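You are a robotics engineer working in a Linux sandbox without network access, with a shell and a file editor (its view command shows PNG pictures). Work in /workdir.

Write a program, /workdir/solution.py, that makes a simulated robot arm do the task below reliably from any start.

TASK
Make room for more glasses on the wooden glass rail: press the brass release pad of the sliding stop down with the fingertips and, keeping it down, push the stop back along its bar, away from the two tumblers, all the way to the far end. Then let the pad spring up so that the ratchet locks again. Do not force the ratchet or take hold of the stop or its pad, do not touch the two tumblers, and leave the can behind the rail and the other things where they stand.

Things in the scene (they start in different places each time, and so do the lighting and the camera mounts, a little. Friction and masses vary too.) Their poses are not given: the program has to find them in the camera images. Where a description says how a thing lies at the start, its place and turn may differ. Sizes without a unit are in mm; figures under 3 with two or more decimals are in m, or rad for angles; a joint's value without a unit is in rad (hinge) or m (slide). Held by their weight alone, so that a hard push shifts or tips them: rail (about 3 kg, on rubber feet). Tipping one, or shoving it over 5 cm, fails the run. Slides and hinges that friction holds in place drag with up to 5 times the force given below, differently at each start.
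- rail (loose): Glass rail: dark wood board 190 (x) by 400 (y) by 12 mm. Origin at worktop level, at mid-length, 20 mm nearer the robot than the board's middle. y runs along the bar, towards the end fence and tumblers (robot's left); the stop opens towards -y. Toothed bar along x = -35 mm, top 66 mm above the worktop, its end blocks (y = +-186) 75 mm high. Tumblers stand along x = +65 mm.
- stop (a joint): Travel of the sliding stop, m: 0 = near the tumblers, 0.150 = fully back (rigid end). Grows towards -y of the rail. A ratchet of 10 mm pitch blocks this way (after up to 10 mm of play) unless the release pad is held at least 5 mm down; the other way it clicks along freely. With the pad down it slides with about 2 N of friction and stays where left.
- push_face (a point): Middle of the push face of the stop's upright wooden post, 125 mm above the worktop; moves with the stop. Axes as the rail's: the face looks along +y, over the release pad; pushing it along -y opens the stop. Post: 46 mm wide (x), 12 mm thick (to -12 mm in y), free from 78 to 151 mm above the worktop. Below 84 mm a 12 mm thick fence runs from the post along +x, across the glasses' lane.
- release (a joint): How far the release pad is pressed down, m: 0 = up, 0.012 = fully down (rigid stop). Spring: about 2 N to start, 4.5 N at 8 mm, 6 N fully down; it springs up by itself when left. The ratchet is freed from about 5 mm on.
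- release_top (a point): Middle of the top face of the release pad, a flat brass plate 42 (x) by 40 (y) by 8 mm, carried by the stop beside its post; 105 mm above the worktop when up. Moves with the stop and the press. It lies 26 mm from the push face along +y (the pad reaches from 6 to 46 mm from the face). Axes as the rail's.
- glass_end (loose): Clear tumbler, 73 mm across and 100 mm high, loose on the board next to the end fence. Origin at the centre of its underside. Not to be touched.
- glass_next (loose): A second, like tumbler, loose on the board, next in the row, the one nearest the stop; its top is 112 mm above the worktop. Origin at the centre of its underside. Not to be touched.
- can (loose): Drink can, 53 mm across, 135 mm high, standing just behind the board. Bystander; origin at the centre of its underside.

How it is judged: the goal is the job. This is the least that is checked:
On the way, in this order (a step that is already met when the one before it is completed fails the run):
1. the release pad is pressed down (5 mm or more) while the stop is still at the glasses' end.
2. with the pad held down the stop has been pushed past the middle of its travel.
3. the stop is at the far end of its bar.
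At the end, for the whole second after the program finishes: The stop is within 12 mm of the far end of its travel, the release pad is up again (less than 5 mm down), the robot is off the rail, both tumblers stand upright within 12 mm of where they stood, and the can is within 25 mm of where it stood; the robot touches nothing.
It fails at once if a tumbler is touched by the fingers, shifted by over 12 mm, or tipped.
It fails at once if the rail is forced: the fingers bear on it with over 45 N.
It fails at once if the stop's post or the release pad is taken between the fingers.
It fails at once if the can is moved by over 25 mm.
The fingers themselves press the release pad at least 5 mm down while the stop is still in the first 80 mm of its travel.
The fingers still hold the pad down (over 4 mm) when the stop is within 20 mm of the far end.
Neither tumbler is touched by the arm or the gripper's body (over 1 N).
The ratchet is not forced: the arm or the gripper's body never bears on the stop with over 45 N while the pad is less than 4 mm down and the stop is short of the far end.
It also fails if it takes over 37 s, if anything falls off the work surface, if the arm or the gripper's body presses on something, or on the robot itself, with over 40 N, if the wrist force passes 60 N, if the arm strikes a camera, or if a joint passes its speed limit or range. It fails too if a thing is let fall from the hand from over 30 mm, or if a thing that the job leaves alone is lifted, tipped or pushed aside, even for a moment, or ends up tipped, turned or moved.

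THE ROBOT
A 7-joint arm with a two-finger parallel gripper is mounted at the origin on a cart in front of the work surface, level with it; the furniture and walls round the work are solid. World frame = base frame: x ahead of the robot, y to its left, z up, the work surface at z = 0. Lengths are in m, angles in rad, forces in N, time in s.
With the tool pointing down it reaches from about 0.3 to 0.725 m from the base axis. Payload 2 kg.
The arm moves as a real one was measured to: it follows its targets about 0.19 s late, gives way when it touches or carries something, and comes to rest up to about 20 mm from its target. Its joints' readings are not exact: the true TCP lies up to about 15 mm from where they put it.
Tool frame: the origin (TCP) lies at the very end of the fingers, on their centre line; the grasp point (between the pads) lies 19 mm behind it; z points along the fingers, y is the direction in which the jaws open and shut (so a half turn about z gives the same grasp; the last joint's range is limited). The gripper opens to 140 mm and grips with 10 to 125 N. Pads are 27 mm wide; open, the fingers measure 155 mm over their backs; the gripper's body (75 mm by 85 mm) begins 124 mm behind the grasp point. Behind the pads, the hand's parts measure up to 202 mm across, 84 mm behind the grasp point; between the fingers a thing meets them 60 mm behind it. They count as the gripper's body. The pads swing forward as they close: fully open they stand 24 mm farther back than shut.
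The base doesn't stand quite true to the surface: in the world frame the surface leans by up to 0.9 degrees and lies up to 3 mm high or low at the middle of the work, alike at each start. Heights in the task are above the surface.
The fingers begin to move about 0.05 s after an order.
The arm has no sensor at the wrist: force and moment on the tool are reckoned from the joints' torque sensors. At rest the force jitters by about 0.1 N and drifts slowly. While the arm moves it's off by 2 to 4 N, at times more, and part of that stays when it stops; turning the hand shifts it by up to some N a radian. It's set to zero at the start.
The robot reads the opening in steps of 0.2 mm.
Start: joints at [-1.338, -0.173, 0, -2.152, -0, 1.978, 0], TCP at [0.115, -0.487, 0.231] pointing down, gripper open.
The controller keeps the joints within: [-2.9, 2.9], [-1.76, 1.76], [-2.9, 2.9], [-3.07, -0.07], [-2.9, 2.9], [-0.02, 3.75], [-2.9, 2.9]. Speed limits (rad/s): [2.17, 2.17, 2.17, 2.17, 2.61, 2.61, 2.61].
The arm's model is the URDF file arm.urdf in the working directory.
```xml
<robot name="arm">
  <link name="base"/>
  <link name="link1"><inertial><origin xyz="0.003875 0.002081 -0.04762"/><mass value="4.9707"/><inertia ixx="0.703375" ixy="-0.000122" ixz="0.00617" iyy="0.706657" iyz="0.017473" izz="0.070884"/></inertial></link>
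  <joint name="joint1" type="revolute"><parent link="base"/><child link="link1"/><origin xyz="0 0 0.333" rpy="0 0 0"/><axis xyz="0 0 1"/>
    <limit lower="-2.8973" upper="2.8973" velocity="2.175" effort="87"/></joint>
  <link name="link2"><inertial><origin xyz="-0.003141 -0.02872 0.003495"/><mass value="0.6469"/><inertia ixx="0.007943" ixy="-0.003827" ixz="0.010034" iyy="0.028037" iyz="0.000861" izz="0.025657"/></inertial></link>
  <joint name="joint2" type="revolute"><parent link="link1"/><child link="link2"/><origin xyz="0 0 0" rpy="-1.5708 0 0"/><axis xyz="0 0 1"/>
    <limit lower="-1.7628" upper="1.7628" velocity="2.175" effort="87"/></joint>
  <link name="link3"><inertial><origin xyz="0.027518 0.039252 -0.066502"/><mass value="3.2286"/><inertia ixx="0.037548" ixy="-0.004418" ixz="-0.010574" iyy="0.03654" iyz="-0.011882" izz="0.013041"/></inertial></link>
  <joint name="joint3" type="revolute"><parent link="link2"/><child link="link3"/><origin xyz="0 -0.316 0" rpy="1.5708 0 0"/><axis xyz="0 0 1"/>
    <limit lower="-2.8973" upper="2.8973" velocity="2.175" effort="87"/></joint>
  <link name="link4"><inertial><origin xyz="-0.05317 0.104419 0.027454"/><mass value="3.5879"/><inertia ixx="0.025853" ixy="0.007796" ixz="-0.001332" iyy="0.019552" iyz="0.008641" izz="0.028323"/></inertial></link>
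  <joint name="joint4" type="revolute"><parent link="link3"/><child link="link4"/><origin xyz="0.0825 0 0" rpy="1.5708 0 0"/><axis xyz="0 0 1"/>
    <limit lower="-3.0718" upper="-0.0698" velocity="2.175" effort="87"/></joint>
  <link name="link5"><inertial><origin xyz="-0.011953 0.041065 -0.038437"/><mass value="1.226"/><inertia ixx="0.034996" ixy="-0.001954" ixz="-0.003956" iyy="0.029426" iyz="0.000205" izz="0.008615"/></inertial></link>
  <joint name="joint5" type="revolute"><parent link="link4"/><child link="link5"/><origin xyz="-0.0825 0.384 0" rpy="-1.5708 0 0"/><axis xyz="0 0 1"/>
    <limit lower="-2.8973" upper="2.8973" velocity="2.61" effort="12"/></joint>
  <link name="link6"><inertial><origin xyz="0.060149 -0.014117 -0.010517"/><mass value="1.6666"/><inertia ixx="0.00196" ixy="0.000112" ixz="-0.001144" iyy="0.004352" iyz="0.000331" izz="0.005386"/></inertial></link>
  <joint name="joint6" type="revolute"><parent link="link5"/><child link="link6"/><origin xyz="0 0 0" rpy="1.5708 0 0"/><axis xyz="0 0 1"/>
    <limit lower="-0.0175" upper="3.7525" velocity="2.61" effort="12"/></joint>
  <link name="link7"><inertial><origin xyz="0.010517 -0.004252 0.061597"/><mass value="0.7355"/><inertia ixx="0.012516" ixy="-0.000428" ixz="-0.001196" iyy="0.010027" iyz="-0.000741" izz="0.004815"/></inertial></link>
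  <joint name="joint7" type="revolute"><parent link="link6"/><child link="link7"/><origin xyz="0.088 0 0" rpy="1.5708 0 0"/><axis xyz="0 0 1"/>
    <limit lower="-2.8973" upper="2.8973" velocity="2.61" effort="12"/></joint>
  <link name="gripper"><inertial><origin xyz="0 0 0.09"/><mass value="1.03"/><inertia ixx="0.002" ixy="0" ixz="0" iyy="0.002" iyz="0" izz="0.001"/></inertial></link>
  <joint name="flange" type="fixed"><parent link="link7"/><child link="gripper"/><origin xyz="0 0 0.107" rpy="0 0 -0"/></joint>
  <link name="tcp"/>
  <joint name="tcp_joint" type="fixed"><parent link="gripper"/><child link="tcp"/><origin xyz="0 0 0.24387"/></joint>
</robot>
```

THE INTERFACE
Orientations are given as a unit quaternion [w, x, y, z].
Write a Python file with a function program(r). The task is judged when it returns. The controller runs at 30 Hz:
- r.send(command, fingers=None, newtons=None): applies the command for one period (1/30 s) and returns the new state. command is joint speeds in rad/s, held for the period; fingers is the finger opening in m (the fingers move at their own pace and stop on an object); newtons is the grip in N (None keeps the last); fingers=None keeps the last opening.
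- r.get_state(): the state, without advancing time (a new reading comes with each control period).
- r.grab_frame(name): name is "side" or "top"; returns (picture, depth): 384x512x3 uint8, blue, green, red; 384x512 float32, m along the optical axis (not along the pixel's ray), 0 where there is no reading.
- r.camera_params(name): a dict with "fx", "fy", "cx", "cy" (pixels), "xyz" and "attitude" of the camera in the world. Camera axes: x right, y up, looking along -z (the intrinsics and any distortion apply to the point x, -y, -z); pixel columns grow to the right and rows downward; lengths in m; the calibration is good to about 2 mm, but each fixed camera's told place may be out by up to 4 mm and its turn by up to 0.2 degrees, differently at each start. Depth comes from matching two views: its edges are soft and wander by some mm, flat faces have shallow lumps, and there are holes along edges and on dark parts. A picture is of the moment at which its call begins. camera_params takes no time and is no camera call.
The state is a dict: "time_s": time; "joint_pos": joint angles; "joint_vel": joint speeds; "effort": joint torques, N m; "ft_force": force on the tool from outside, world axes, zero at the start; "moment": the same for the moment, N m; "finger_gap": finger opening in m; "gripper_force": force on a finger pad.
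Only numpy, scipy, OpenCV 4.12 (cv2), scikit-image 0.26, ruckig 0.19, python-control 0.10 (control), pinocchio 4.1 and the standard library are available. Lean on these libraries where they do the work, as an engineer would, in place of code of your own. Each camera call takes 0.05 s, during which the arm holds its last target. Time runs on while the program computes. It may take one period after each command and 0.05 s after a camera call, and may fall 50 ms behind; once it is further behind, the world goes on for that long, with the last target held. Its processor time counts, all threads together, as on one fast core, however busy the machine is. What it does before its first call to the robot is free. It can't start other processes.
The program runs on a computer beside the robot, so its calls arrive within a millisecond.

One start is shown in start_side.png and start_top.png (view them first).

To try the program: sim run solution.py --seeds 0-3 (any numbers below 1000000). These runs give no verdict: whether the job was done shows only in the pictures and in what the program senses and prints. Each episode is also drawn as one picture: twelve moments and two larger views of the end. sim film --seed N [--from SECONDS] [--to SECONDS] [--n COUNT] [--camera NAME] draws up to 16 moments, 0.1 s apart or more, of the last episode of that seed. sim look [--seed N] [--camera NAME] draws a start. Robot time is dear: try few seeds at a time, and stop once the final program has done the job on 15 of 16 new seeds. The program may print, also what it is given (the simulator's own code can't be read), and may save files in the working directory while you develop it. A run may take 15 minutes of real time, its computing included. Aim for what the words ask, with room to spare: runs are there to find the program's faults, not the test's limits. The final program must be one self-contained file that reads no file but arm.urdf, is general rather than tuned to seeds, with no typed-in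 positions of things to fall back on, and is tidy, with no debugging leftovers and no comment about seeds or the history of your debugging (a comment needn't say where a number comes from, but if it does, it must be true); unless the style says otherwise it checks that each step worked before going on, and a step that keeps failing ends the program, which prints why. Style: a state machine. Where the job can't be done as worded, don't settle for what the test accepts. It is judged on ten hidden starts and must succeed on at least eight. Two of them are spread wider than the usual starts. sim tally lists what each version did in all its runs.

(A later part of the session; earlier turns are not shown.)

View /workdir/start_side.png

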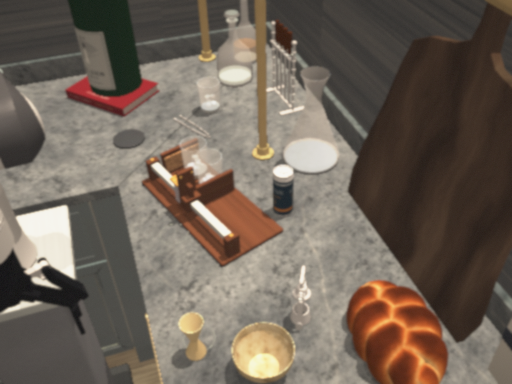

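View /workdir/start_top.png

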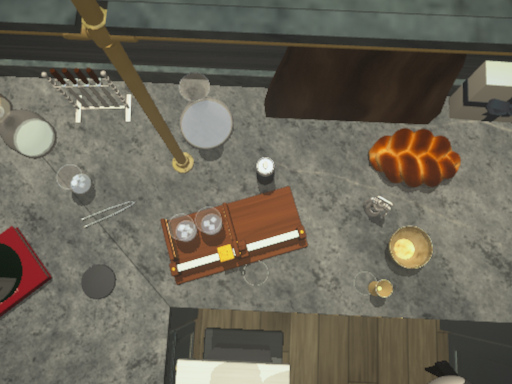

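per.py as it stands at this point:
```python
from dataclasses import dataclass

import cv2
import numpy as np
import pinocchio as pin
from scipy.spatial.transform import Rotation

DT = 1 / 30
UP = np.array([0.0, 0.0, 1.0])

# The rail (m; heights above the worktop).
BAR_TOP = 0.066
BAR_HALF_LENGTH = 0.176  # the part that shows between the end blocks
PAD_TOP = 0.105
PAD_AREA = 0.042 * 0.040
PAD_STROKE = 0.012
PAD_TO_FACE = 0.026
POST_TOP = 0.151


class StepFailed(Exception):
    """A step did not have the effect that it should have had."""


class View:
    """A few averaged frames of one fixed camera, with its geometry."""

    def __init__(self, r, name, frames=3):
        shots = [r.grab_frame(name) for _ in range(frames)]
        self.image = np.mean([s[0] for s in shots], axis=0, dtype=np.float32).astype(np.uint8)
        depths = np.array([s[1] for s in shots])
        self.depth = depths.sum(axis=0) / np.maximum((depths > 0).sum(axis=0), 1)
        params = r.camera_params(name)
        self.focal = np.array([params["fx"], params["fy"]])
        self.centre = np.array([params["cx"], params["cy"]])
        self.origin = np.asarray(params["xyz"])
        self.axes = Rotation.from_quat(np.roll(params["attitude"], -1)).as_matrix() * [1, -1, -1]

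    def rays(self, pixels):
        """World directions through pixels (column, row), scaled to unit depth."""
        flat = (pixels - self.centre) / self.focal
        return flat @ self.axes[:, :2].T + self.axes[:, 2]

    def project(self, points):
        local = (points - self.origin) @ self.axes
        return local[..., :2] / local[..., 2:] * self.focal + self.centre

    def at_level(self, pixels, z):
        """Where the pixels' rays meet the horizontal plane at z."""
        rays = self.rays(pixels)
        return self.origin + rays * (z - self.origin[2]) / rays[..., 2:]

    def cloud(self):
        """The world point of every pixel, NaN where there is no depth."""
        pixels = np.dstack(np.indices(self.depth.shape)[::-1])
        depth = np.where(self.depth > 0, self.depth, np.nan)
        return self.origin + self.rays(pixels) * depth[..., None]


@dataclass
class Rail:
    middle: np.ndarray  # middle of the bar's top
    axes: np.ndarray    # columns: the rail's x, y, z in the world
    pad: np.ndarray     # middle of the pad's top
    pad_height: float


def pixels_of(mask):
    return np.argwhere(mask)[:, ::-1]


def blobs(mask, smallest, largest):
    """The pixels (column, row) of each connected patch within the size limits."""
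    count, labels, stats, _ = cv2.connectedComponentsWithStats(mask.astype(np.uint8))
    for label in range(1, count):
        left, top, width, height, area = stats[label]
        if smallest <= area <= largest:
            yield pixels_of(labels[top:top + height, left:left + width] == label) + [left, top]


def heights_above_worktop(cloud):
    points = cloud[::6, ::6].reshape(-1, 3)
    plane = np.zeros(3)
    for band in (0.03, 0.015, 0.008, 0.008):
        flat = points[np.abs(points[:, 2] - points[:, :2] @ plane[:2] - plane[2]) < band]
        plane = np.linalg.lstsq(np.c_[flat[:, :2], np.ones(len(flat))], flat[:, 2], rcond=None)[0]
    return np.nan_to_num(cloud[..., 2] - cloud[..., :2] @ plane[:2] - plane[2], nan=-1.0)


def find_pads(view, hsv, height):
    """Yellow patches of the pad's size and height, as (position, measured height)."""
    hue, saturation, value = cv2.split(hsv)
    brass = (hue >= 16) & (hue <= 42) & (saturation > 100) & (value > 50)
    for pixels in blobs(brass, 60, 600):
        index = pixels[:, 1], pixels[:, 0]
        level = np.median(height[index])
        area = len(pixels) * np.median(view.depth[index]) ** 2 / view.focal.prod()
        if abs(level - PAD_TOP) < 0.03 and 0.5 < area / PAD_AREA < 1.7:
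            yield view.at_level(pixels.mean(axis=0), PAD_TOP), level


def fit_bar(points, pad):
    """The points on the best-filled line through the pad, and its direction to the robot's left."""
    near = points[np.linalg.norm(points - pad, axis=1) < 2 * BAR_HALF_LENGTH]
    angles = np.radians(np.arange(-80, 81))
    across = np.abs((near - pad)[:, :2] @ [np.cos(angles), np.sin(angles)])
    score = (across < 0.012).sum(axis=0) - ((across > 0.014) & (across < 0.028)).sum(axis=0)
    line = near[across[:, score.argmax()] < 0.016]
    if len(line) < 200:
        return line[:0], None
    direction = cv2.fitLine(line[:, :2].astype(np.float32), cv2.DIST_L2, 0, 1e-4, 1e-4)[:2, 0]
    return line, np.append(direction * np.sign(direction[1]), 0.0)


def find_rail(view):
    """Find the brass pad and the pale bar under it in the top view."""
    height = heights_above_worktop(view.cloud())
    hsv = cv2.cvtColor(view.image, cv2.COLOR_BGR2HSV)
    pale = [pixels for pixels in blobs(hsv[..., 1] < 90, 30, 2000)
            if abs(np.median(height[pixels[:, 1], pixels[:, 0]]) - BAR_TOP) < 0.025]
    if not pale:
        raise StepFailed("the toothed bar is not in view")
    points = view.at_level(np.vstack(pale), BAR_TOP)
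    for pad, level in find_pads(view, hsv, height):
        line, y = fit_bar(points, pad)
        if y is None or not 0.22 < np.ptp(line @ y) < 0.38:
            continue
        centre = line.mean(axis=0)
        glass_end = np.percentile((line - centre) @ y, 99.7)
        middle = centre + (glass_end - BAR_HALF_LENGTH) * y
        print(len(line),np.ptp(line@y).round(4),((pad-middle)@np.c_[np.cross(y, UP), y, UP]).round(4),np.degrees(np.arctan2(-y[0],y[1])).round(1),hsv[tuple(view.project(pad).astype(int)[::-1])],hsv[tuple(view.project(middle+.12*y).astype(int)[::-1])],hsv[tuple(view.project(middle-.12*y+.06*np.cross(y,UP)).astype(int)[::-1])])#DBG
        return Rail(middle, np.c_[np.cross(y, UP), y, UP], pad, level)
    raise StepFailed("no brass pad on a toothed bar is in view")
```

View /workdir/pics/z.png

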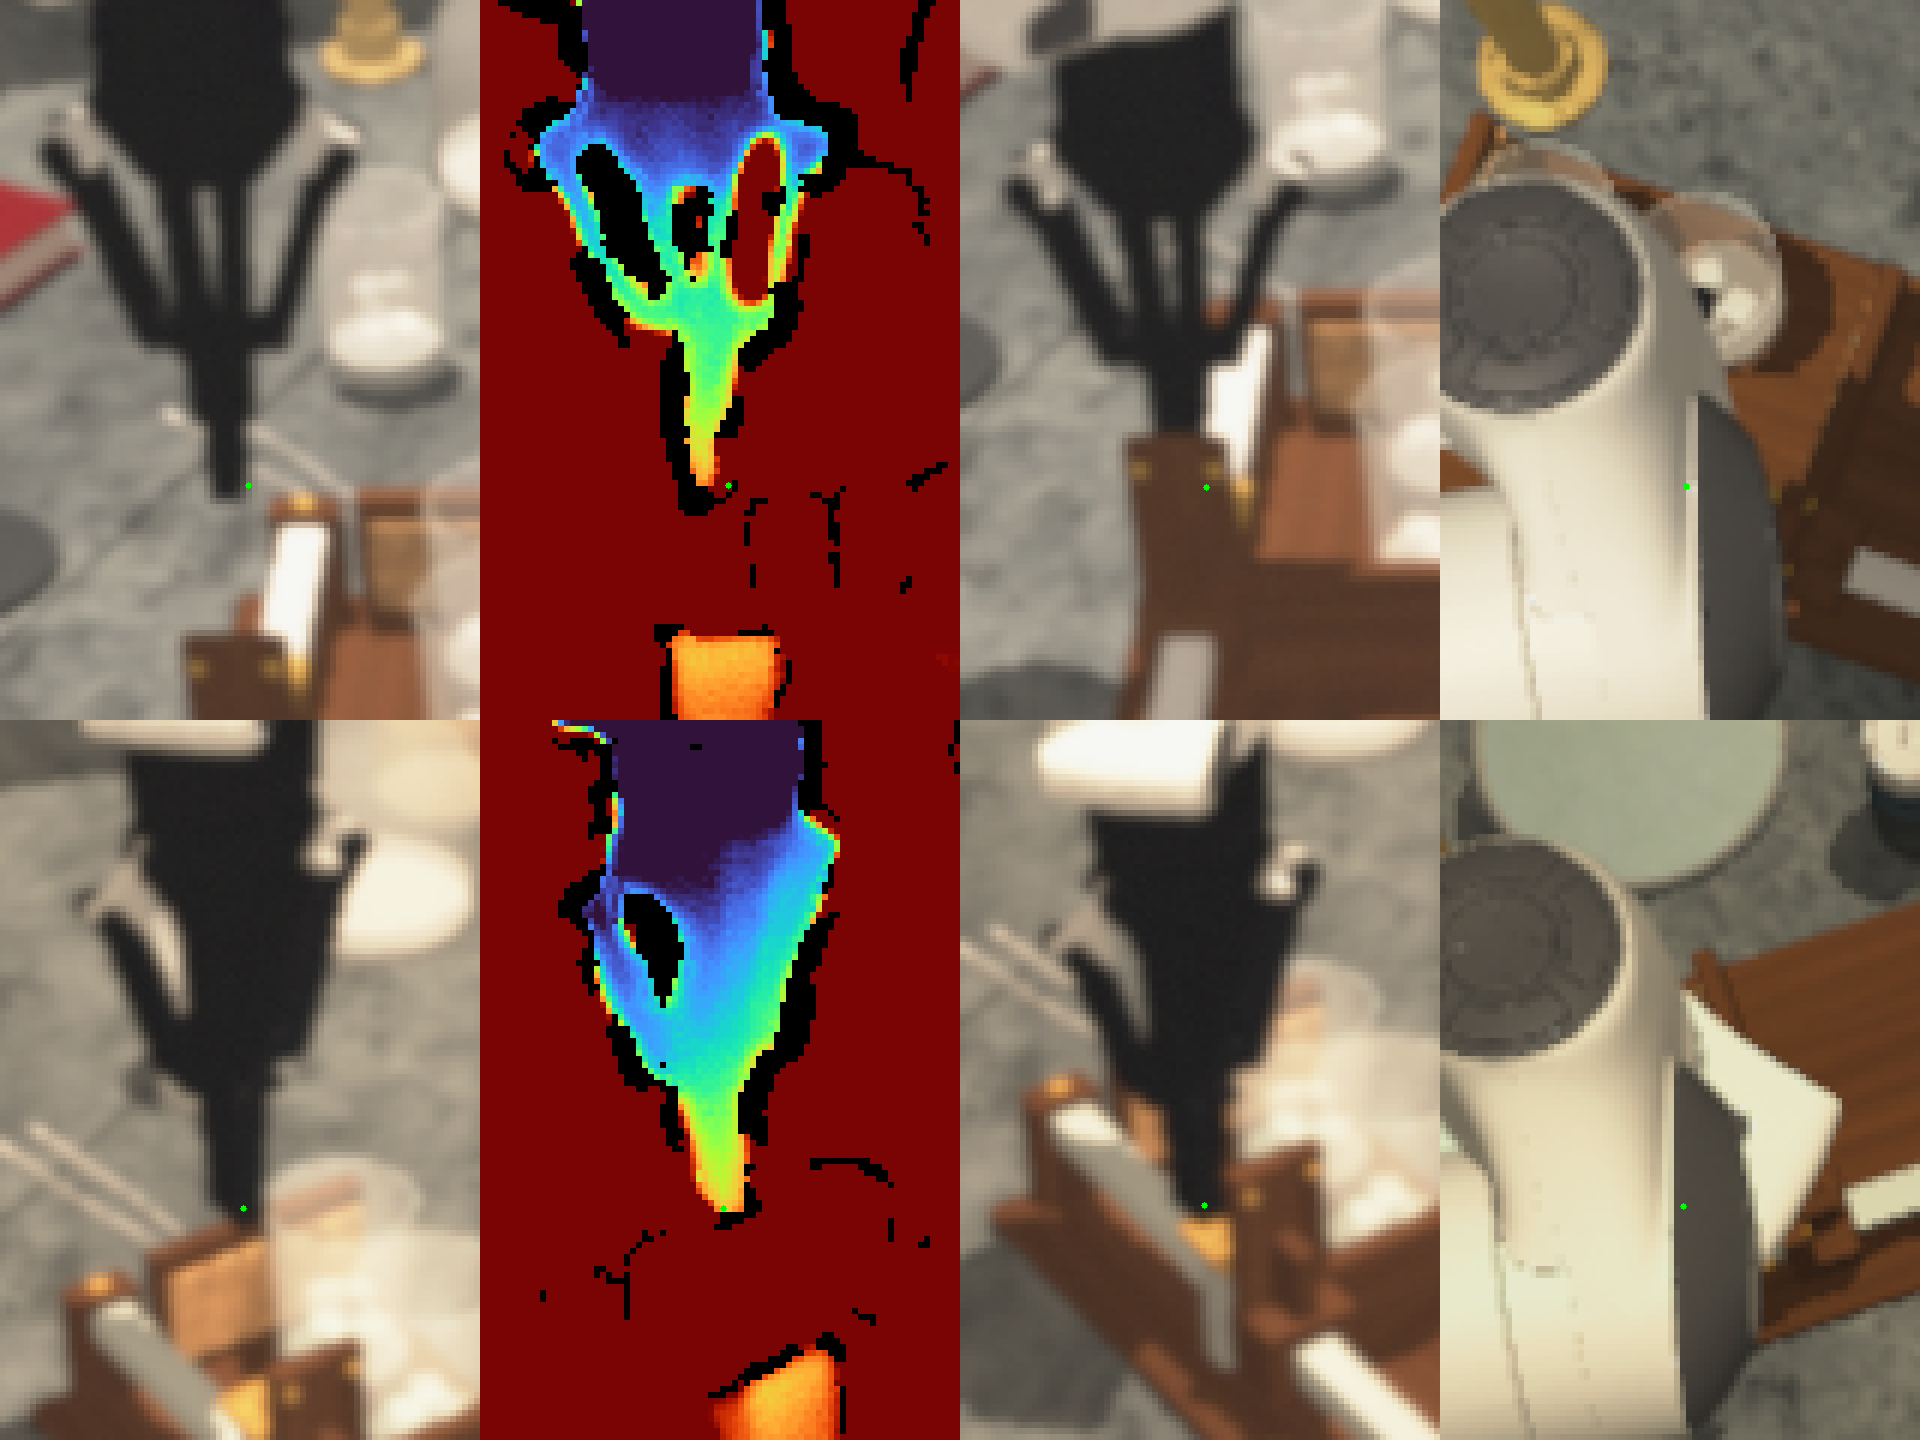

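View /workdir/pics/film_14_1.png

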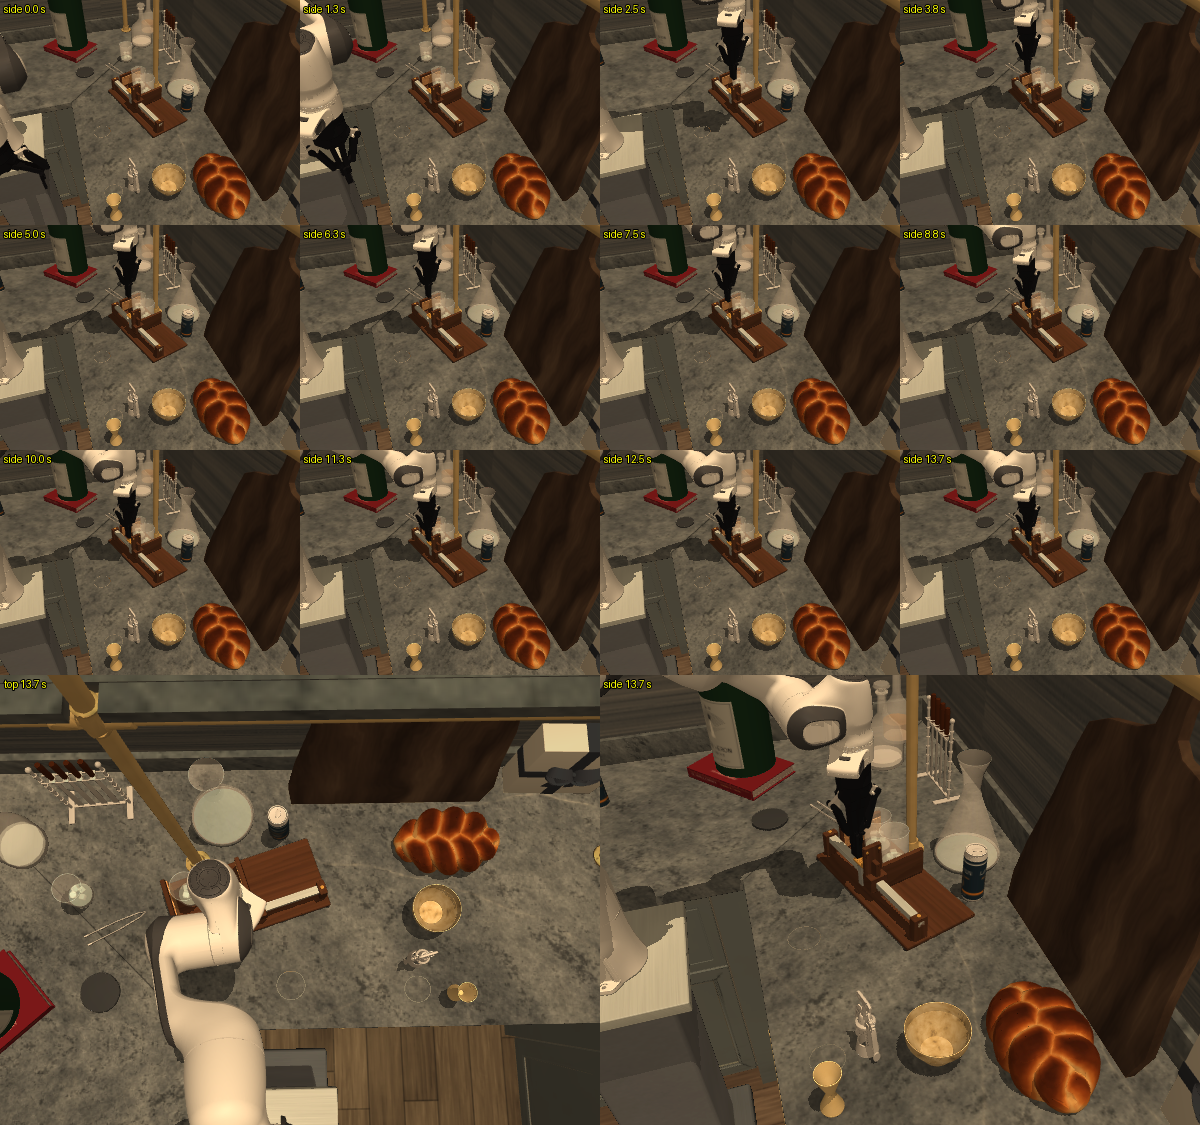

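```bash
cd /workdir; python - <<'E'
p=open('per.py').read()
body=p[p.index('class StepFailed'):]
body=''.join(l for l in body.splitlines(True) if '#DBG' not in l)
body=body.replace("    pad_height: float\n",'''
    @property
    def travel_left(self):
        return (self.pad - self.middle) @ self.axes[:, 1] - PAD_Y_AT_FAR_END
''').replace("as (position, measured height).","as positions in the world.").replace("PAD_TOP), level","PAD_TOP)").replace("for pad, level in","for pad in").replace("pad, level)","pad)")
body=body.replace("class View:","# ---------------------------------------------------------------- seeing\n\nclass View:")
head='''"""Open the glass rail's sliding stop.

The shut fingers come straight down on the release pad, hold it on its rigid stop, push the
stop to the far end of the bar and lift off. The top camera finds the rail and checks the
result, the side camera lines the fingers up with the bar, and the rest is done by touch.
"""
from collections import deque
from dataclasses import dataclass
from enum import Enum, auto

import cv2
import numpy as np
import pinocchio as pin
import ruckig
from scipy import ndimage
from scipy.spatial.transform import Rotation

DT = 1 / 30
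UP = np.array([0.0, 0.0, 1.0])

# The rail (m; heights above the worktop).
BAR_TOP = 0.066
BAR_HALF_LENGTH = 0.176     # of the part that shows between the end blocks
PAD_TOP = 0.105
PAD_AREA = 0.042 * 0.040
PAD_STROKE = 0.012
PAD_Y_AT_FAR_END = -0.114   # from the middle of the bar
END_TOLERANCE = 0.008

# Motion (m, m/s, rad/s).
HOVER = 0.085               # fingertips above the pad, clear of the post
AIM_FROM_POST = 0.008       # landing point, from the pad's middle away from the post
SWING_RISE = 0.10           # extra height halfway through a swing over the worktop
TOUCH_SPEED = 0.025
SLIDE_SPEED = 0.045
JOINT_SPEED = 1.3

# Forces (N).
PRESS_FORCE = 11.0          # well over the spring's 6 N
END_FORCE = 14.0            # over the stiffest slide's drag
ABORT_FORCE = 28.0

MAX_FAILURES = 3
LAST_APPROACH_TIME = 21.0   # s; a later attempt could not finish in time


'''
tail='''

def stripe_offset(view, shade, start, end, across):
    """How far along `across` a stripe that is dark in `shade` lies from the line start-end."""
    offsets = np.arange(-0.045, 0.0451, 0.0005)
    pixels = view.project(np.linspace(start, end, 12)[:, None] + offsets[:, None] * across)
    samples = ndimage.map_coordinates(shade, [pixels[..., 1], pixels[..., 0]], float, order=1)
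    profile = samples.mean(axis=0)
    darkest = np.where(np.abs(offsets) < 0.02, profile, np.inf).argmin()
    runs, _ = ndimage.label(profile < profile[darkest] + 20)
    stripe = offsets[runs == runs[darkest]]
    if runs[darkest] in runs[[0, -1]] or not 0.008 < np.ptp(stripe) < 0.04:
        return None
    return stripe.mean()


def across_view(view, point):
    """The horizontal direction at right angles to the line of sight to a point."""
    across = np.cross(point - view.origin, UP)
    return across / np.linalg.norm(across)


def bar_offset(view, rail):
    """Sideways disagreement between this camera and the top camera about the bar."""
    y = rail.axes[:, 1]
    saturation = cv2.cvtColor(view.image, cv2.COLOR_BGR2HSV)[..., 1]
    return stripe_offset(view, saturation, rail.middle - 0.16 * y, rail.middle - 0.11 * y,
                         across_view(view, rail.pad))


def finger_offset(view, rail, tip, along_fingers):
    """Sideways disagreement between this camera and the joints about the black fingers."""
    return stripe_offset(view, view.image.max(axis=2), tip - 0.02 * along_fingers,
                         tip - 0.04 * along_fingers, across_view(view, rail.pad))


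# ---------------------------------------------------------------- moving

def ramp(distance, speed, acceleration):
    """The share of a jerk-limited, rest-to-rest move that is done after each period."""
    distance = max(distance, 1e-6)
    move = ruckig.InputParameter(1)
    move.current_position, move.target_position = [0.0], [distance]
    move.max_velocity, move.max_acceleration = [speed], [acceleration]
    move.max_jerk = [6 * acceleration]
    trajectory = ruckig.Trajectory(1)
    ruckig.Ruckig(1).calculate(move, trajectory)
    for t in np.arange(DT, trajectory.duration + DT, DT):
        yield trajectory.at_time(min(t, trajectory.duration))[0][0] / distance


class Arm:
    """The compliant arm with its fingers shut: `goal` is where it is sent, `tip` where it is."""

    def __init__(self, r):
        self.model = pin.buildModelFromUrdf("arm.urdf")
        self.data = self.model.createData()
        self.frame = self.model.getFrameId("tcp")
        self.r = r
        self.state = r.get_state()
        self.target = np.array(self.state["joint_pos"])
        self.goal, self.attitude = self.pose(self.target)
        self.tips = deque([self.goal], maxlen=9)
        self.forces = deque([self.state["ft_force"]], maxlen=15)
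        self.force_zero = np.zeros(3)

    @property
    def tip(self):
        return self.tips[-1]

    @property
    def force(self):
        return np.mean(list(self.forces)[-4:], axis=0) - self.force_zero

    def tare(self):
        self.force_zero = np.mean(self.forces, axis=0)

    def stalled(self, direction):
        return abs((self.tips[-1] - self.tips[0]) @ direction) < 0.0012

    def pose(self, q):
        pin.framesForwardKinematics(self.model, self.data, np.asarray(q))
        placement = self.data.oMf[self.frame]
        return placement.translation.copy(), placement.rotation.copy()

    def solve(self, position, attitude, guess):
        """Inverse kinematics near `guess`, with joint 3 held so that the elbow stays up."""
        q = guess.copy()
        for _ in range(60):
            p, rotation = self.pose(q)
            error = np.r_[position - p, pin.log3(attitude @ rotation.T)]
            if np.abs(error).max() < 1e-5:
                return q
            jacobian = pin.computeFrameJacobian(self.model, self.data, q, self.frame,
                                                pin.LOCAL_WORLD_ALIGNED)
            jacobian[:, 2] = 0
            step = jacobian.T @ np.linalg.solve(jacobian @ jacobian.T + 1e-5 * np.eye(6), error)
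            q = np.clip(q + step / max(1, np.abs(step).max() / 0.3),
                        self.model.lowerPositionLimit + 0.08, self.model.upperPositionLimit - 0.08)
        raise StepFailed(f"{position.round(3)} is out of reach")

    def send(self, q):
        speeds = np.clip((q - self.target) / DT, -1.3 * JOINT_SPEED, 1.3 * JOINT_SPEED)
        self.target = self.target + speeds * DT
        self.state = self.r.send(speeds, fingers=0.0, newtons=40)
        self.tips.append(self.pose(self.state["joint_pos"])[0])
        self.forces.append(self.state["ft_force"])

    def drive(self, velocity):
        """Move the goal at this velocity for one period."""
        goal = self.goal + velocity * DT
        self.send(self.solve(goal, self.attitude, self.target))
        self.goal = goal

    def steer(self, point):
        """The horizontal velocity that brings the tip over a point despite joint friction."""
        return 2.0 * (point - self.tip) * [1, 1, 0]

    def shift(self, displacement, speed):
        start = self.goal
        for share in ramp(np.linalg.norm(displacement), speed, 0.6):
            self.drive((start + share * displacement - self.goal) / DT)

    def swing(self, q):
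        """Go to a joint position in an arch over the things on the worktop."""
        start = self.target
        halfway = (start + q) / 2
        position, attitude = self.pose(halfway)
        distance = np.abs(q - start).max()
        arch = self.solve(position + SWING_RISE * min(distance, 1) * UP, attitude, halfway) - halfway
        for share in ramp(distance, JOINT_SPEED, 2.0):
            self.send(start + share * (q - start) + np.sin(np.pi * share) * arch)
        for _ in range(8):
            self.send(q)
        self.goal, self.attitude = self.pose(self.target)


# ---------------------------------------------------------------- the job

class State(Enum):
    LOCATE = auto()
    APPROACH = auto()
    ALIGN = auto()
    PRESS = auto()
    SLIDE = auto()
    RELEASE = auto()
    VERIFY = auto()
    DONE = auto()
    GAVE_UP = auto()


class Job:
    """The state machine: each step returns the next state or raises StepFailed."""

    def __init__(self, r):
        self.r = r
        self.arm = Arm(r)
        self.home = self.arm.target.copy()
        self.rail = None
        self.camera_offset = 0.0      # side camera against top camera, sideways
        self.tip_error = np.zeros(3)  # seen tip minus the tip that the joints give
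        self.aim_along = AIM_FROM_POST
        self.failures = 0

    def run(self):
        steps = {State.LOCATE: self.locate, State.APPROACH: self.approach, State.ALIGN: self.align,
                 State.PRESS: self.press, State.SLIDE: self.slide, State.RELEASE: self.release,
                 State.VERIFY: self.verify}
        state = State.LOCATE
        while state in steps:
            try:
                state = steps[state]()
            except StepFailed as reason:
                state = self.recover(state, reason)

    @property
    def aim(self):
        """The landing point on the pad, as the joints will read it."""
        return self.rail.pad + self.aim_along * self.rail.axes[:, 1] - self.tip_error

    def locate(self):
        self.rail = find_rail(View(self.r, "top"))
        self.camera_offset = bar_offset(View(self.r, "side", frames=1), self.rail) or 0.0
        print(f"Pad at {self.rail.pad.round(3)}, {1000 * self.rail.travel_left:.0f} mm to go.")
        return State.APPROACH

    def approach(self):
        """Hover over the pad, with the jaws across the bar and their flat side to the post."""
        arm = self.arm
        x, y, _ = self.rail.axes.T
        hover = self.aim + HOVER * UP
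        arm.swing(arm.solve(hover, np.c_[-y, -x, -UP], arm.target))
        if np.linalg.norm(arm.tip - hover) > 0.03:
            raise StepFailed("the hand did not arrive over the pad")
        if arm.state["finger_gap"] > 0.003:
            raise StepFailed("the fingers did not shut")
        return State.ALIGN

    def align(self):
        """Take out the sideways error of the joint readings with the side camera."""
        arm = self.arm
        view = View(self.r, "side", frames=2)
        tip, attitude = arm.pose(self.r.get_state()["joint_pos"])
        offset = finger_offset(view, self.rail, tip, attitude[:, 2])
        if offset is None:
            print("The fingers are unclear in the side view; going by the joints alone.")
        else:
            error = np.clip(offset - self.camera_offset, -0.02, 0.02)
            self.tip_error = error * across_view(view, self.rail.pad)
        for _ in range(round(2.5 / DT)):
            arm.drive(arm.steer(self.aim))
            if np.linalg.norm((self.aim - arm.tip)[:2]) < 0.003:
                return State.PRESS
        raise StepFailed("the fingertips did not settle over the pad")

    def press(self):
        """Go down until something rigid stops the fingers; its height tells what it is."""
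        arm = self.arm
        for _ in range(arm.forces.maxlen):
            arm.drive(arm.steer(self.aim) - SLIDE_SPEED * UP)
        arm.tare()
        for _ in range(round(6.0 / DT)):
            height = arm.tip[2] - PAD_TOP
            bottomed = arm.force[2] > PRESS_FORCE - 1 and arm.stalled(UP)
            if bottomed or height < -PAD_STROKE - 0.018:
                break
            self.check_force()
            if height > 0.02:
                arm.drive(arm.steer(self.aim) - SLIDE_SPEED * UP)
            else:
                arm.drive(-TOUCH_SPEED * UP)
        if height > 0.02:
            self.aim_along += 0.015
            raise StepFailed("the fingers came down on the post")
        if not bottomed:
            self.aim_along -= 0.015
            raise StepFailed("the fingers missed the pad")
        return State.SLIDE

    def slide(self):
        """Push along the bar, keeping the pad down, until the stop meets its rigid end."""
        arm, y = self.arm, self.rail.axes[:, 1]
        start = arm.tip
        for _ in range(round(8.0 / DT)):
            left = self.rail.travel_left - (start - arm.tip) @ y
            if arm.force @ y > END_FORCE and arm.stalled(y):
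                if left > END_TOLERANCE:
                    raise StepFailed(f"the stop is held {1000 * left:.0f} mm short of the end")
                return State.RELEASE
            if left < -0.05 or arm.tip[2] < start[2] - 0.01:
                raise StepFailed("the fingers slipped off the pad")
            self.check_force()
            speed = np.interp(left, [0.005, 0.025], [0.7 * TOUCH_SPEED, SLIDE_SPEED])
            arm.drive(-speed * y + self.hold_down())
        raise StepFailed("the stop did not reach a rigid end")

    def release(self):
        """Ease the push, then rise straight up and feel the pad follow the fingers."""
        arm = self.arm
        self.ease_push()
        bottom = arm.tip[2]
        on_pad, off_pad = [], []
        for _ in range(round(3.0 / DT)):
            arm.drive(1.2 * TOUCH_SPEED * UP)
            rise = arm.tip[2] - bottom
            if 0.002 < rise < PAD_STROKE - 0.002:
                on_pad.append(arm.forces[-1][2])
            elif rise > PAD_STROKE + 0.003:
                off_pad.append(arm.forces[-1][2])
            if len(off_pad) >= 10:
                break
        if not (on_pad and off_pad) or np.mean(on_pad) - np.mean(off_pad) < 1.0:
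            raise StepFailed("the pad was not felt to spring up")
        return State.VERIFY

    def verify(self):
        self.lift_clear()
        self.arm.swing(self.home)
        left = find_rail(View(self.r, "top")).travel_left
        if left > END_TOLERANCE:
            raise StepFailed(f"the stop is seen {1000 * left:.0f} mm short of the end")
        print(f"Done: the pad sprang up and the stop is seen {1000 * left:.1f} mm from the far end.")
        return State.DONE

    def recover(self, state, reason):
        """Get off the rail, then try again or give up."""
        print(f"{state.name} failed: {reason}.")
        self.failures += 1
        stop_unmoved = state in (State.APPROACH, State.ALIGN, State.PRESS)
        if state is State.SLIDE:
            self.ease_push()
        self.lift_clear()
        if self.failures >= MAX_FAILURES:
            print(f"Giving up after {self.failures} failures.")
            return State.GAVE_UP
        if not stop_unmoved and self.time_for_another_attempt():
            self.arm.swing(self.home)
        if not self.time_for_another_attempt():
            print("Giving up: there is no time for another attempt.")
            return State.GAVE_UP
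        return State.APPROACH if stop_unmoved else State.LOCATE

    def time_for_another_attempt(self):
        return self.r.get_state()["time_s"] < LAST_APPROACH_TIME

    def check_force(self):
        if np.linalg.norm(self.arm.force) > ABORT_FORCE:
            raise StepFailed(f"the force on the fingers passed {ABORT_FORCE:.0f} N")

    def hold_down(self):
        """The vertical velocity that keeps the pressing force steady."""
        return np.clip(0.002 * (self.arm.force[2] - PRESS_FORCE), -0.015, 0.015) * UP

    def ease_push(self):
        """Take off most of the push; the rest keeps the fingers from drawing the stop back."""
        arm, y = self.arm, self.rail.axes[:, 1]
        for _ in range(round(1.0 / DT)):
            if arm.force @ y < END_FORCE / 2:
                break
            arm.drive(TOUCH_SPEED * y)

    def lift_clear(self):
        """Rise to the hover height, and away from the post once the pad is left behind."""
        arm = self.arm
        if arm.goal[2] < PAD_TOP + 0.02:
            arm.shift((PAD_TOP + 0.025 - arm.goal[2]) * UP, 0.08)
        if arm.goal[2] < PAD_TOP + HOVER:
            arm.shift((PAD_TOP + HOVER - arm.goal[2]) * UP + 0.02 * self.rail.axes[:, 1], 0.15)


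def program(r):
    Job(r).run()
'''
open('solution.py','w').write(head+body+tail)
E
cat > dbg.py <<'E'


def program(r):
    import pickle
    j=Job(r);L=[];tag=[''];views=[];rails=[]
    send=j.arm.send
    def s(q):
        send(q);a=j.arm;L.append((tag[0],np.r_[a.state['time_s'],a.pose(a.target)[0],a.tip,a.force,a.pose(a.state['joint_pos'])[1][:,2]]))
    j.arm.send=s
    def wrap(n):
        f=getattr(j,n)
        def g(*a):
            tag[0]=n;return f(*a)
        setattr(j,n,g)
    for n in 'locate approach align press slide release verify recover'.split(): wrap(n)
    vi=View.__init__
    def v(self,*a,**k): vi(self,*a,**k);views.append(self.__dict__)
    View.__init__=v
    fr=find_rail
    def f(v): R=fr(v);rails.append(R.__dict__);return R
    globals()['find_rail']=f
    #INJECT
    j.run()
    A=rails[0]['axes'];S=np.array([l for t,l in L if t=='slide'])
    print('cam',round(j.camera_offset*1e3,1),'tiperr',(j.tip_error*1e3).round(1),'railshift',((rails[-1]['middle']-rails[0]['middle'])@A*1e3).round(1),'turn',np.degrees(rails[-1]['axes'][:,0]@A[:,1]).round(2),
      'tip start',((S[0,4:7]-rails[0]['pad'])@A*1e3).round(1),'end',((S[-1,4:7]-rails[-1]['pad'])@A*1e3).round(1),'zrange',(np.ptp(S[:,6])*1e3).round(1),'Fz',S[:,9].min().round(1),S[:,9].max().round(1),'drag',np.median(S[:,7:10]@A[:,1]).round(1))
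    pickle.dump((L,views,rails),open('data/r_%.5f.pkl'%views[0]['origin'][0],'wb'));print('%.5f'%views[0]['origin'][0])
E
cat > b.py <<'E'
import pickle,sys,numpy as np
np.set_printoptions(suppress=True,linewidth=200,precision=1)
L,V,R=pickle.load(open(f'data/r_{sys.argv[1]}.pkl','rb'));A=R[0]['axes'];p=R[0]['pad']
for t,l in L[::5]:
    if l[6]<.21:print(t,'%.2f'%l[0],(l[1:4]-p)@A*1e3,(l[4:7]-p)@A*1e3,l[7:10]@A,(l[10:13]@A*57.3)[:2])
E
cat solution.py dbg.py > d.py; sim run d.py --seeds 0-2; python b.py 0.35171
```

```text
seed 0: ran (20.98 s)
  peaks (forces smoothed over 0.04 s; joint_speed as a share of its limit): {'wrist_N': 18.09, 'joint_speed': 0.5}
  printed:
    Pad at [0.485 0.082 0.105], 117 mm to go.
    Done: the pad sprang up and the stop is seen 1.1 mm from the far end.
    cam -4.0 tiperr [-3.5  0.5 -0. ] railshift [ 0.1  0.  -0. ] turn 0.02 tip start [ 3.8  8.9 -9.6] end [ 10.8 -16.9  -9.2] zrange 0.6 Fz 9.3 13.9 drag 6.1
    0.35171
seed 1: ran (20.88 s)
  peaks (forces smoothed over 0.04 s; joint_speed as a share of its limit): {'wrist_N': 19.08, 'joint_speed': 0.61}
  printed:
    Pad at [0.568 0.073 0.105], 138 mm to go.
    Done: the pad sprang up and the stop is seen 2.6 mm from the far end.
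    cam 3.5 tiperr [-6.8  1.5 -0. ] railshift [-0.1  0.  -0. ] turn -0.12 tip start [ 6.1  4.5 -8.4] end [  8.5 -25.2  -6.4] zrange 2.0 Fz 9.3 14.1 drag 5.1
    0.35398
seed 2: ran (19.55 s)
  peaks (forces smoothed over 0.04 s; joint_speed as a share of its limit): {'wrist_N': 19.89, 'joint_speed': 0.5}
  printed:
    Pad at [0.444 0.004 0.105], 125 mm to go.
    Done: the pad sprang up and the stop is seen 1.4 mm from the far end.
    cam -2.2 tiperr [-2.   0.2 -0. ] railshift [ 0.1  0.  -0. ] turn 0.03 tip start [ 2.6  8.7 -9.6] end [  6.2 -18.7  -8.9] zrange 1.3 Fz 4.2 15.3 drag 6.5
    0.33831
seed 0 drawn, picture: /workdir/pics/film_17_0.png
seed 1 drawn, picture: /workdir/pics/film_17_1.png
seed 2 drawn, picture: /workdir/pics/film_17_2.png
3 run
approach 2.40 [ 4.6  1.2 88.7] [ 18.3 -23.1 101.4] [ 2.6  0.6 -2.2] [-0.9 -0.5]
approach 2.57 [ 0.1  7.9 85.1] [ 2.2  0.1 88.2] [ 2.8  0.3 -1.2] [-0.9 -0.6]
approach 2.73 [-0.  8. 85.] [-3.1  6.7 83.5] [ 2.9 -0.6 -1.8] [-0.9 -0.6]
approach 2.90 [-0.  8. 85.] [-2.4  6.  83.3] [ 3.2 -1.4 -0.8] [-0.9 -0.6]
align 3.17 [ 1.8  9.  85. ] [-1.9  5.5 83.3] [ 4.6  0.8 -1.5] [-0.9 -0.5]
align 3.33 [ 3.6 10.1 85. ] [-1.5  5.7 83.5] [ 4.   0.2 -0.7] [-0.8 -0.5]
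align 3.50 [ 5.2 11.  85. ] [-1.   6.  83.6] [ 1.9 -0.3 -0.5] [-0.7 -0.5]
align 3.67 [ 6.6 11.9 85. ] [-0.6  6.2 83.7] [ 1.4 -0.4 -1.2] [-0.6 -0.4]
align 3.83 [ 7.9 12.6 85. ] [-0.2  6.5 83.5] [ 1.8 -0.7 -1.7] [-0.6 -0.4]
align 4.00 [ 9.  13.3 85. ] [ 0.3  6.7 82.8] [ 1.2 -0.7 -0.9] [-0.6 -0.4]
align 4.17 [10.  13.9 85. ] [ 0.7  7.  82.2] [ 1.3  0.3 -0.6] [-0.6 -0.4]
press 4.33 [10.8 14.4 80.5] [ 1.6  7.5 82.1] [ 2.6  0.1 -1.3] [-0.6 -0.4]
press 4.50 [11.3 14.7 73. ] [ 3.1  8.4 79.9] [ 2.3 -0.8 -0.6] [-0.5 -0.3]
press 4.67 [11.1 14.6 65.5] [ 5.3  9.6 74. ] [ 1.7 -0.6 -0.2] [-0.5 -0.3]
press 4.83 [10.2 14.1 58. ] [ 7.3 10.8 67. ] [0.2 0.1 0.2] [-0.6 -0.4]
press 5.00 [ 8.8 13.4 50.5] [ 7.6 11.  59.3] [-0.1  0.3 -0.2] [-0.7 -0.4]
press 5.17 [ 7.5 12.6 43. ] [ 6.6 10.3 51.8] [ 0.5 -0.5  1.2] [-0.7 -0.4]
press 5.33 [ 6.7 12.2 35.5] [ 5.2  9.6 44.5] [1.  1.  0.1] [-0.7 -0.4]
press 5.50 [ 6.2 11.9 28. ] [ 4.2  9.  37.2] [ 1.1 -0.2  0.3] [-0.7 -0.4]
press 5.67 [ 6.1 11.9 20.5] [ 3.6  8.7 29.8] [0.8 0.6 0.7] [-0.7 -0.4]
press 5.83 [ 6.1 11.9 13. ] [ 3.4  8.5 22.3] [0.3 0.9 0.8] [-0.7 -0.4]
press 6.00 [ 6.1 11.9  7.5] [ 3.3  8.6 14.9] [ 0.9 -0.1  0.6] [-0.7 -0.4]
press 6.17 [ 6.1 11.9  3.3] [3.2 8.5 8.6] [ 0.8  1.1 -0.4] [-0.7 -0.4]
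press 6.33 [ 6.1 11.9 -0.8] [3.4 8.6 4.5] [ 1.   0.5 -0.2] [-0.7 -0.4]
press 6.50 [ 6.1 11.9 -5. ] [3.5 8.7 1.4] [ 0.3 -0.1  2.5] [-0.7 -0.4]
press 6.67 [ 6.1 11.9 -9.2] [ 3.5  8.7 -0.4] [-0.4  0.3  3.3] [-0.6 -0.4]
press 6.83 [  6.1  11.9 -13.3] [ 3.5  8.7 -3. ] [-1.2  0.3  2.6] [-0.6 -0.3]
press 7.00 [  6.1  11.9 -17.5] [ 3.5  8.8 -6. ] [-1.2  0.2  5.1] [-0.5 -0.3]
press 7.17 [  6.1  11.9 -21.7] [ 3.6  8.8 -8.8] [-1.6  0.5  6. ] [-0.5 -0.3]
press 7.33 [  6.1  11.9 -25.8] [ 3.8  8.9 -9.6] [-1.4 -0.  10.1] [-0.5 -0.3]
slide 7.50 [  6.1   8.9 -28.4] [ 3.7  8.9 -9.7] [-1.  -0.9 11. ] [-0.5 -0.3]
slide 7.67 [  6.1   1.4 -28.1] [ 3.8  8.7 -9.8] [-1.7  0.7 13.5] [-0.5 -0.3]
slide 7.83 [  6.1  -6.1 -27.1] [ 3.9  8.5 -9.8] [-2.5  3.7 13.8] [-0.4 -0.2]
slide 8.00 [  6.1 -13.6 -26.2] [ 3.8  8.1 -9.7] [-2.7  5.3 13.4] [-0.2  0. ]
slide 8.17 [  6.1 -21.1 -25.4] [ 3.9  4.1 -9.7] [-3.7  5.9 13. ] [-0.2  0.1]
slide 8.33 [  6.1 -28.6 -24.7] [ 4.  -3.  -9.6] [-4.2  4.7 13.3] [-0.2  0.1]
slide 8.50 [  6.1 -36.1 -24.2] [  4.  -10.7  -9.6] [-3.6  6.  11.8] [-0.2  0.1]
slide 8.67 [  6.1 -43.6 -24. ] [  4.  -18.6  -9.6] [-4.   5.2 11.2] [-0.3  0. ]
slide 8.83 [  6.1 -51.1 -23.9] [  3.9 -26.4  -9.6] [-3.3  6.1 11.3] [-0.3  0. ]
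slide 9.00 [  6.1 -58.6 -23.8] [  3.8 -34.   -9.6] [-4.2  4.4 11.7] [-0.3  0. ]
slide 9.17 [  6.1 -66.1 -23.5] [  3.8 -41.7  -9.5] [-4.   5.3 11.6] [-0.4  0. ]
slide 9.33 [  6.1 -73.6 -23.2] [  3.7 -49.4  -9.5] [-3.8  6.  12.2] [-0.4 -0. ]
slide 9.50 [  6.1 -81.1 -23.1] [  3.7 -57.1  -9.5] [-3.8  5.3 10.4] [-0.5 -0. ]
slide 9.67 [  6.1 -88.6 -23.1] [  3.6 -64.8  -9.5] [-4.4  4.5 11.9] [-0.5 -0. ]
slide 9.83 [  6.1 -96.1 -22.9] [  3.6 -72.4  -9.5] [-3.3  5.6 12.1] [-0.5 -0. ]
slide 10.00 [   6.1 -103.6  -22.4] [  3.5 -80.1  -9.5] [-4.4  4.1 12.1] [-0.6 -0. ]
slide 10.17 [   6.1 -110.8  -22.3] [  3.5 -87.8  -9.4] [-2.7  6.8 11.8] [-0.6 -0. ]
slide 10.33 [   6.1 -116.5  -22.2] [  3.4 -95.3  -9.4] [-3.1  5.1 11.5] [-0.6 -0. ]
slide 10.50 [   6.1 -120.5  -22.1] [   3.4 -101.5   -9.4] [-3.7  6.4 10.7] [-0.7 -0. ]
slide 10.67 [   6.1 -123.4  -22. ] [   3.3 -106.    -9.4] [-2.7  4.9 11.9] [-0.7 -0. ]
slide 10.83 [   6.1 -126.4  -21.7] [   3.3 -108.3   -9.4] [-4.4  6.2 12. ] [-0.6  0. ]
slide 11.00 [   6.1 -129.3  -21.4] [   3.3 -108.4   -9.3] [-4.3  8.  11.4] [-0.6  0.1]
slide 11.17 [   6.1 -132.2  -21.4] [   3.3 -108.5   -9.3] [-4.5  8.4 10.1] [-0.6  0.3]
slide 11.33 [   6.1 -135.1  -21.9] [   3.4 -108.6   -9.3] [-5.5  9.   9.3] [-0.6  0.5]
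slide 11.50 [   6.1 -138.   -22.4] [   3.3 -108.8   -9.3] [-5.6 10.6  9.3] [-0.6  0.7]
slide 11.67 [   6.1 -140.9  -22.9] [   3.6 -109.4   -9.3] [-5.3 11.8 10.3] [-0.5  0.9]
slide 11.83 [   6.1 -143.9  -23.1] [   4.3 -111.4   -9.3] [-3.2 12.3 10.3] [-0.4  0.9]
slide 12.00 [   6.1 -146.8  -23.5] [   5.4 -114.2   -9.3] [-2.3 12.6 10.1] [-0.3  1. ]
slide 12.17 [   6.1 -149.7  -23.8] [   6.4 -116.9   -9.2] [-3.3 12.2 10.4] [-0.2  1. ]
slide 12.33 [   6.1 -152.6  -23.9] [   7.2 -119.4   -9.2] [-4.8 13.1 11.2] [-0.1  1. ]
slide 12.50 [   6.1 -155.5  -23.8] [   8.1 -122.2   -9.2] [-2.8 12.9 10.8] [-0.   1.1]
slide 12.67 [   6.1 -158.4  -23.8] [   8.9 -125.3   -9.2] [-2.4 13.  10.6] [0.1 1.1]
slide 12.83 [   6.1 -161.4  -24. ] [   9.7 -128.4   -9.2] [-1.7 13.7 10.8] [0.1 1.1]
slide 13.00 [   6.1 -164.3  -24. ] [  10.4 -131.7   -9.3] [-1.4 11.2 11.4] [0.2 1.1]
slide 13.17 [   6.1 -167.2  -23.9] [  10.5 -132.3   -9.3] [-1.3 14.2 11.2] [0.2 1.2]
release 13.33 [   6.1 -167.3  -23.9] [  10.5 -132.3   -9.3] [-1.8 14.6 10.7] [0.2 1.3]
release 13.50 [   6.1 -163.1  -23.9] [  10.5 -132.2   -9.2] [-3.  14.6 10.9] [0.2 1.3]
release 13.67 [   6.1 -159.   -23.9] [  10.5 -132.1   -9.2] [-2.6 13.1 10.9] [0.2 1.3]
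release 13.83 [   6.1 -154.8  -23.9] [  10.5 -132.    -9.2] [-1.9 11.5 10.8] [0.2 1.3]
release 14.00 [   6.1 -150.6  -23.9] [  10.4 -131.9   -9.2] [-2.3 10.  11.2] [0.2 1.3]
release 14.17 [   6.1 -146.5  -23.9] [  10.4 -131.8   -9.2] [-2.3  8.4 11.3] [0.2 1.3]
release 14.33 [   6.1 -144.   -21.9] [  10.4 -131.6   -9.2] [-2.1  5.8 11.6] [0.2 1.3]
release 14.50 [   6.1 -144.   -16.9] [  10.4 -131.6   -9.2] [-1.6  4.7 10.5] [0.3 1.3]
release 14.67 [   6.1 -144.   -11.9] [  10.5 -131.6   -9. ] [-1.6  4.5  7.6] [0.3 1.3]
release 14.83 [   6.1 -144.    -6.9] [  10.5 -131.6   -8.9] [-1.5  4.6  4.8] [0.3 1.3]
release 15.00 [   6.1 -144.    -1.9] [  10.6 -131.5   -7.6] [-1.6  4.4  3.9] [0.3 1.3]
release 15.17 [   6.1 -144.     3.1] [  10.4 -131.5   -3.9] [-1.7  2.8  3.5] [0.5 1.4]
release 15.33 [   6.1 -144.     8.1] [  10.3 -131.8   -0.2] [0.8 2.7 1.7] [0.7 1.4]
release 15.50 [   6.1 -144.    13.1] [  10.2 -132.     1. ] [ 1.6  3.2 -4.8] [0.7 1.3]
release 15.67 [   6.1 -144.    18.1] [  10.  -132.     1.4] [ 3.1  3.7 -6.1] [0.6 1.3]
release 15.83 [   6.1 -144.    23.1] [   8.9 -132.2    3.8] [ 2.1  4.  -5.3] [0.3 1.3]
release 16.00 [   6.1 -144.    28.1] [   7.7 -132.4    8.6] [ 1.1  4.5 -4.4] [0.1 1.2]
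release 16.17 [   6.1 -144.    33.1] [   6.9 -132.7   14.2] [ 0.9  3.2 -4.2] [0.1 1.2]
verify 16.33 [   6.1 -143.7   35.7] [   6.5 -132.9   19.9] [ 0.2  2.2 -2.3] [0.1 1.1]
verify 16.50 [   6.1 -140.    45.1] [   6.5 -133.1   24. ] [ 1.6  2.3 -3.8] [0.1 1.1]
verify 16.67 [   6.1 -132.    65. ] [   6.4 -133.3   31.3] [ 0.2  2.2 -3.6] [-0.  1.]
verify 16.83 [   6.1 -125.4   81.3] [   8.1 -130.6   50.3] [ 1.  -0.2 -1.6] [-0.   0.9]
verify 17.00 [   6.1 -124.    85. ] [   9.2 -123.8   70.6] [ 1.1 -0.6 -0.9] [0.3 1.1]
verify 17.17 [   6.7 -125.3   85.9] [   9.1 -120.7   78.6] [ 0.7  0.1 -0.4] [0.5 1.1]
verify 17.33 [  12.4 -138.2   94.3] [   8.5 -121.5   78.7] [ 1.  -0.6 -2.2] [0.4 1. ]
verify 17.50 [  23.1 -168.   113. ] [  11.4 -129.    83.9] [ 0.2  0.3 -2.4] [0.4 0.7]
verify 17.67 [  33.8 -216.4  141. ] [  21.7 -155.2  100.2] [-0.4  3.3 -2.7] [0.4 0.5]
```

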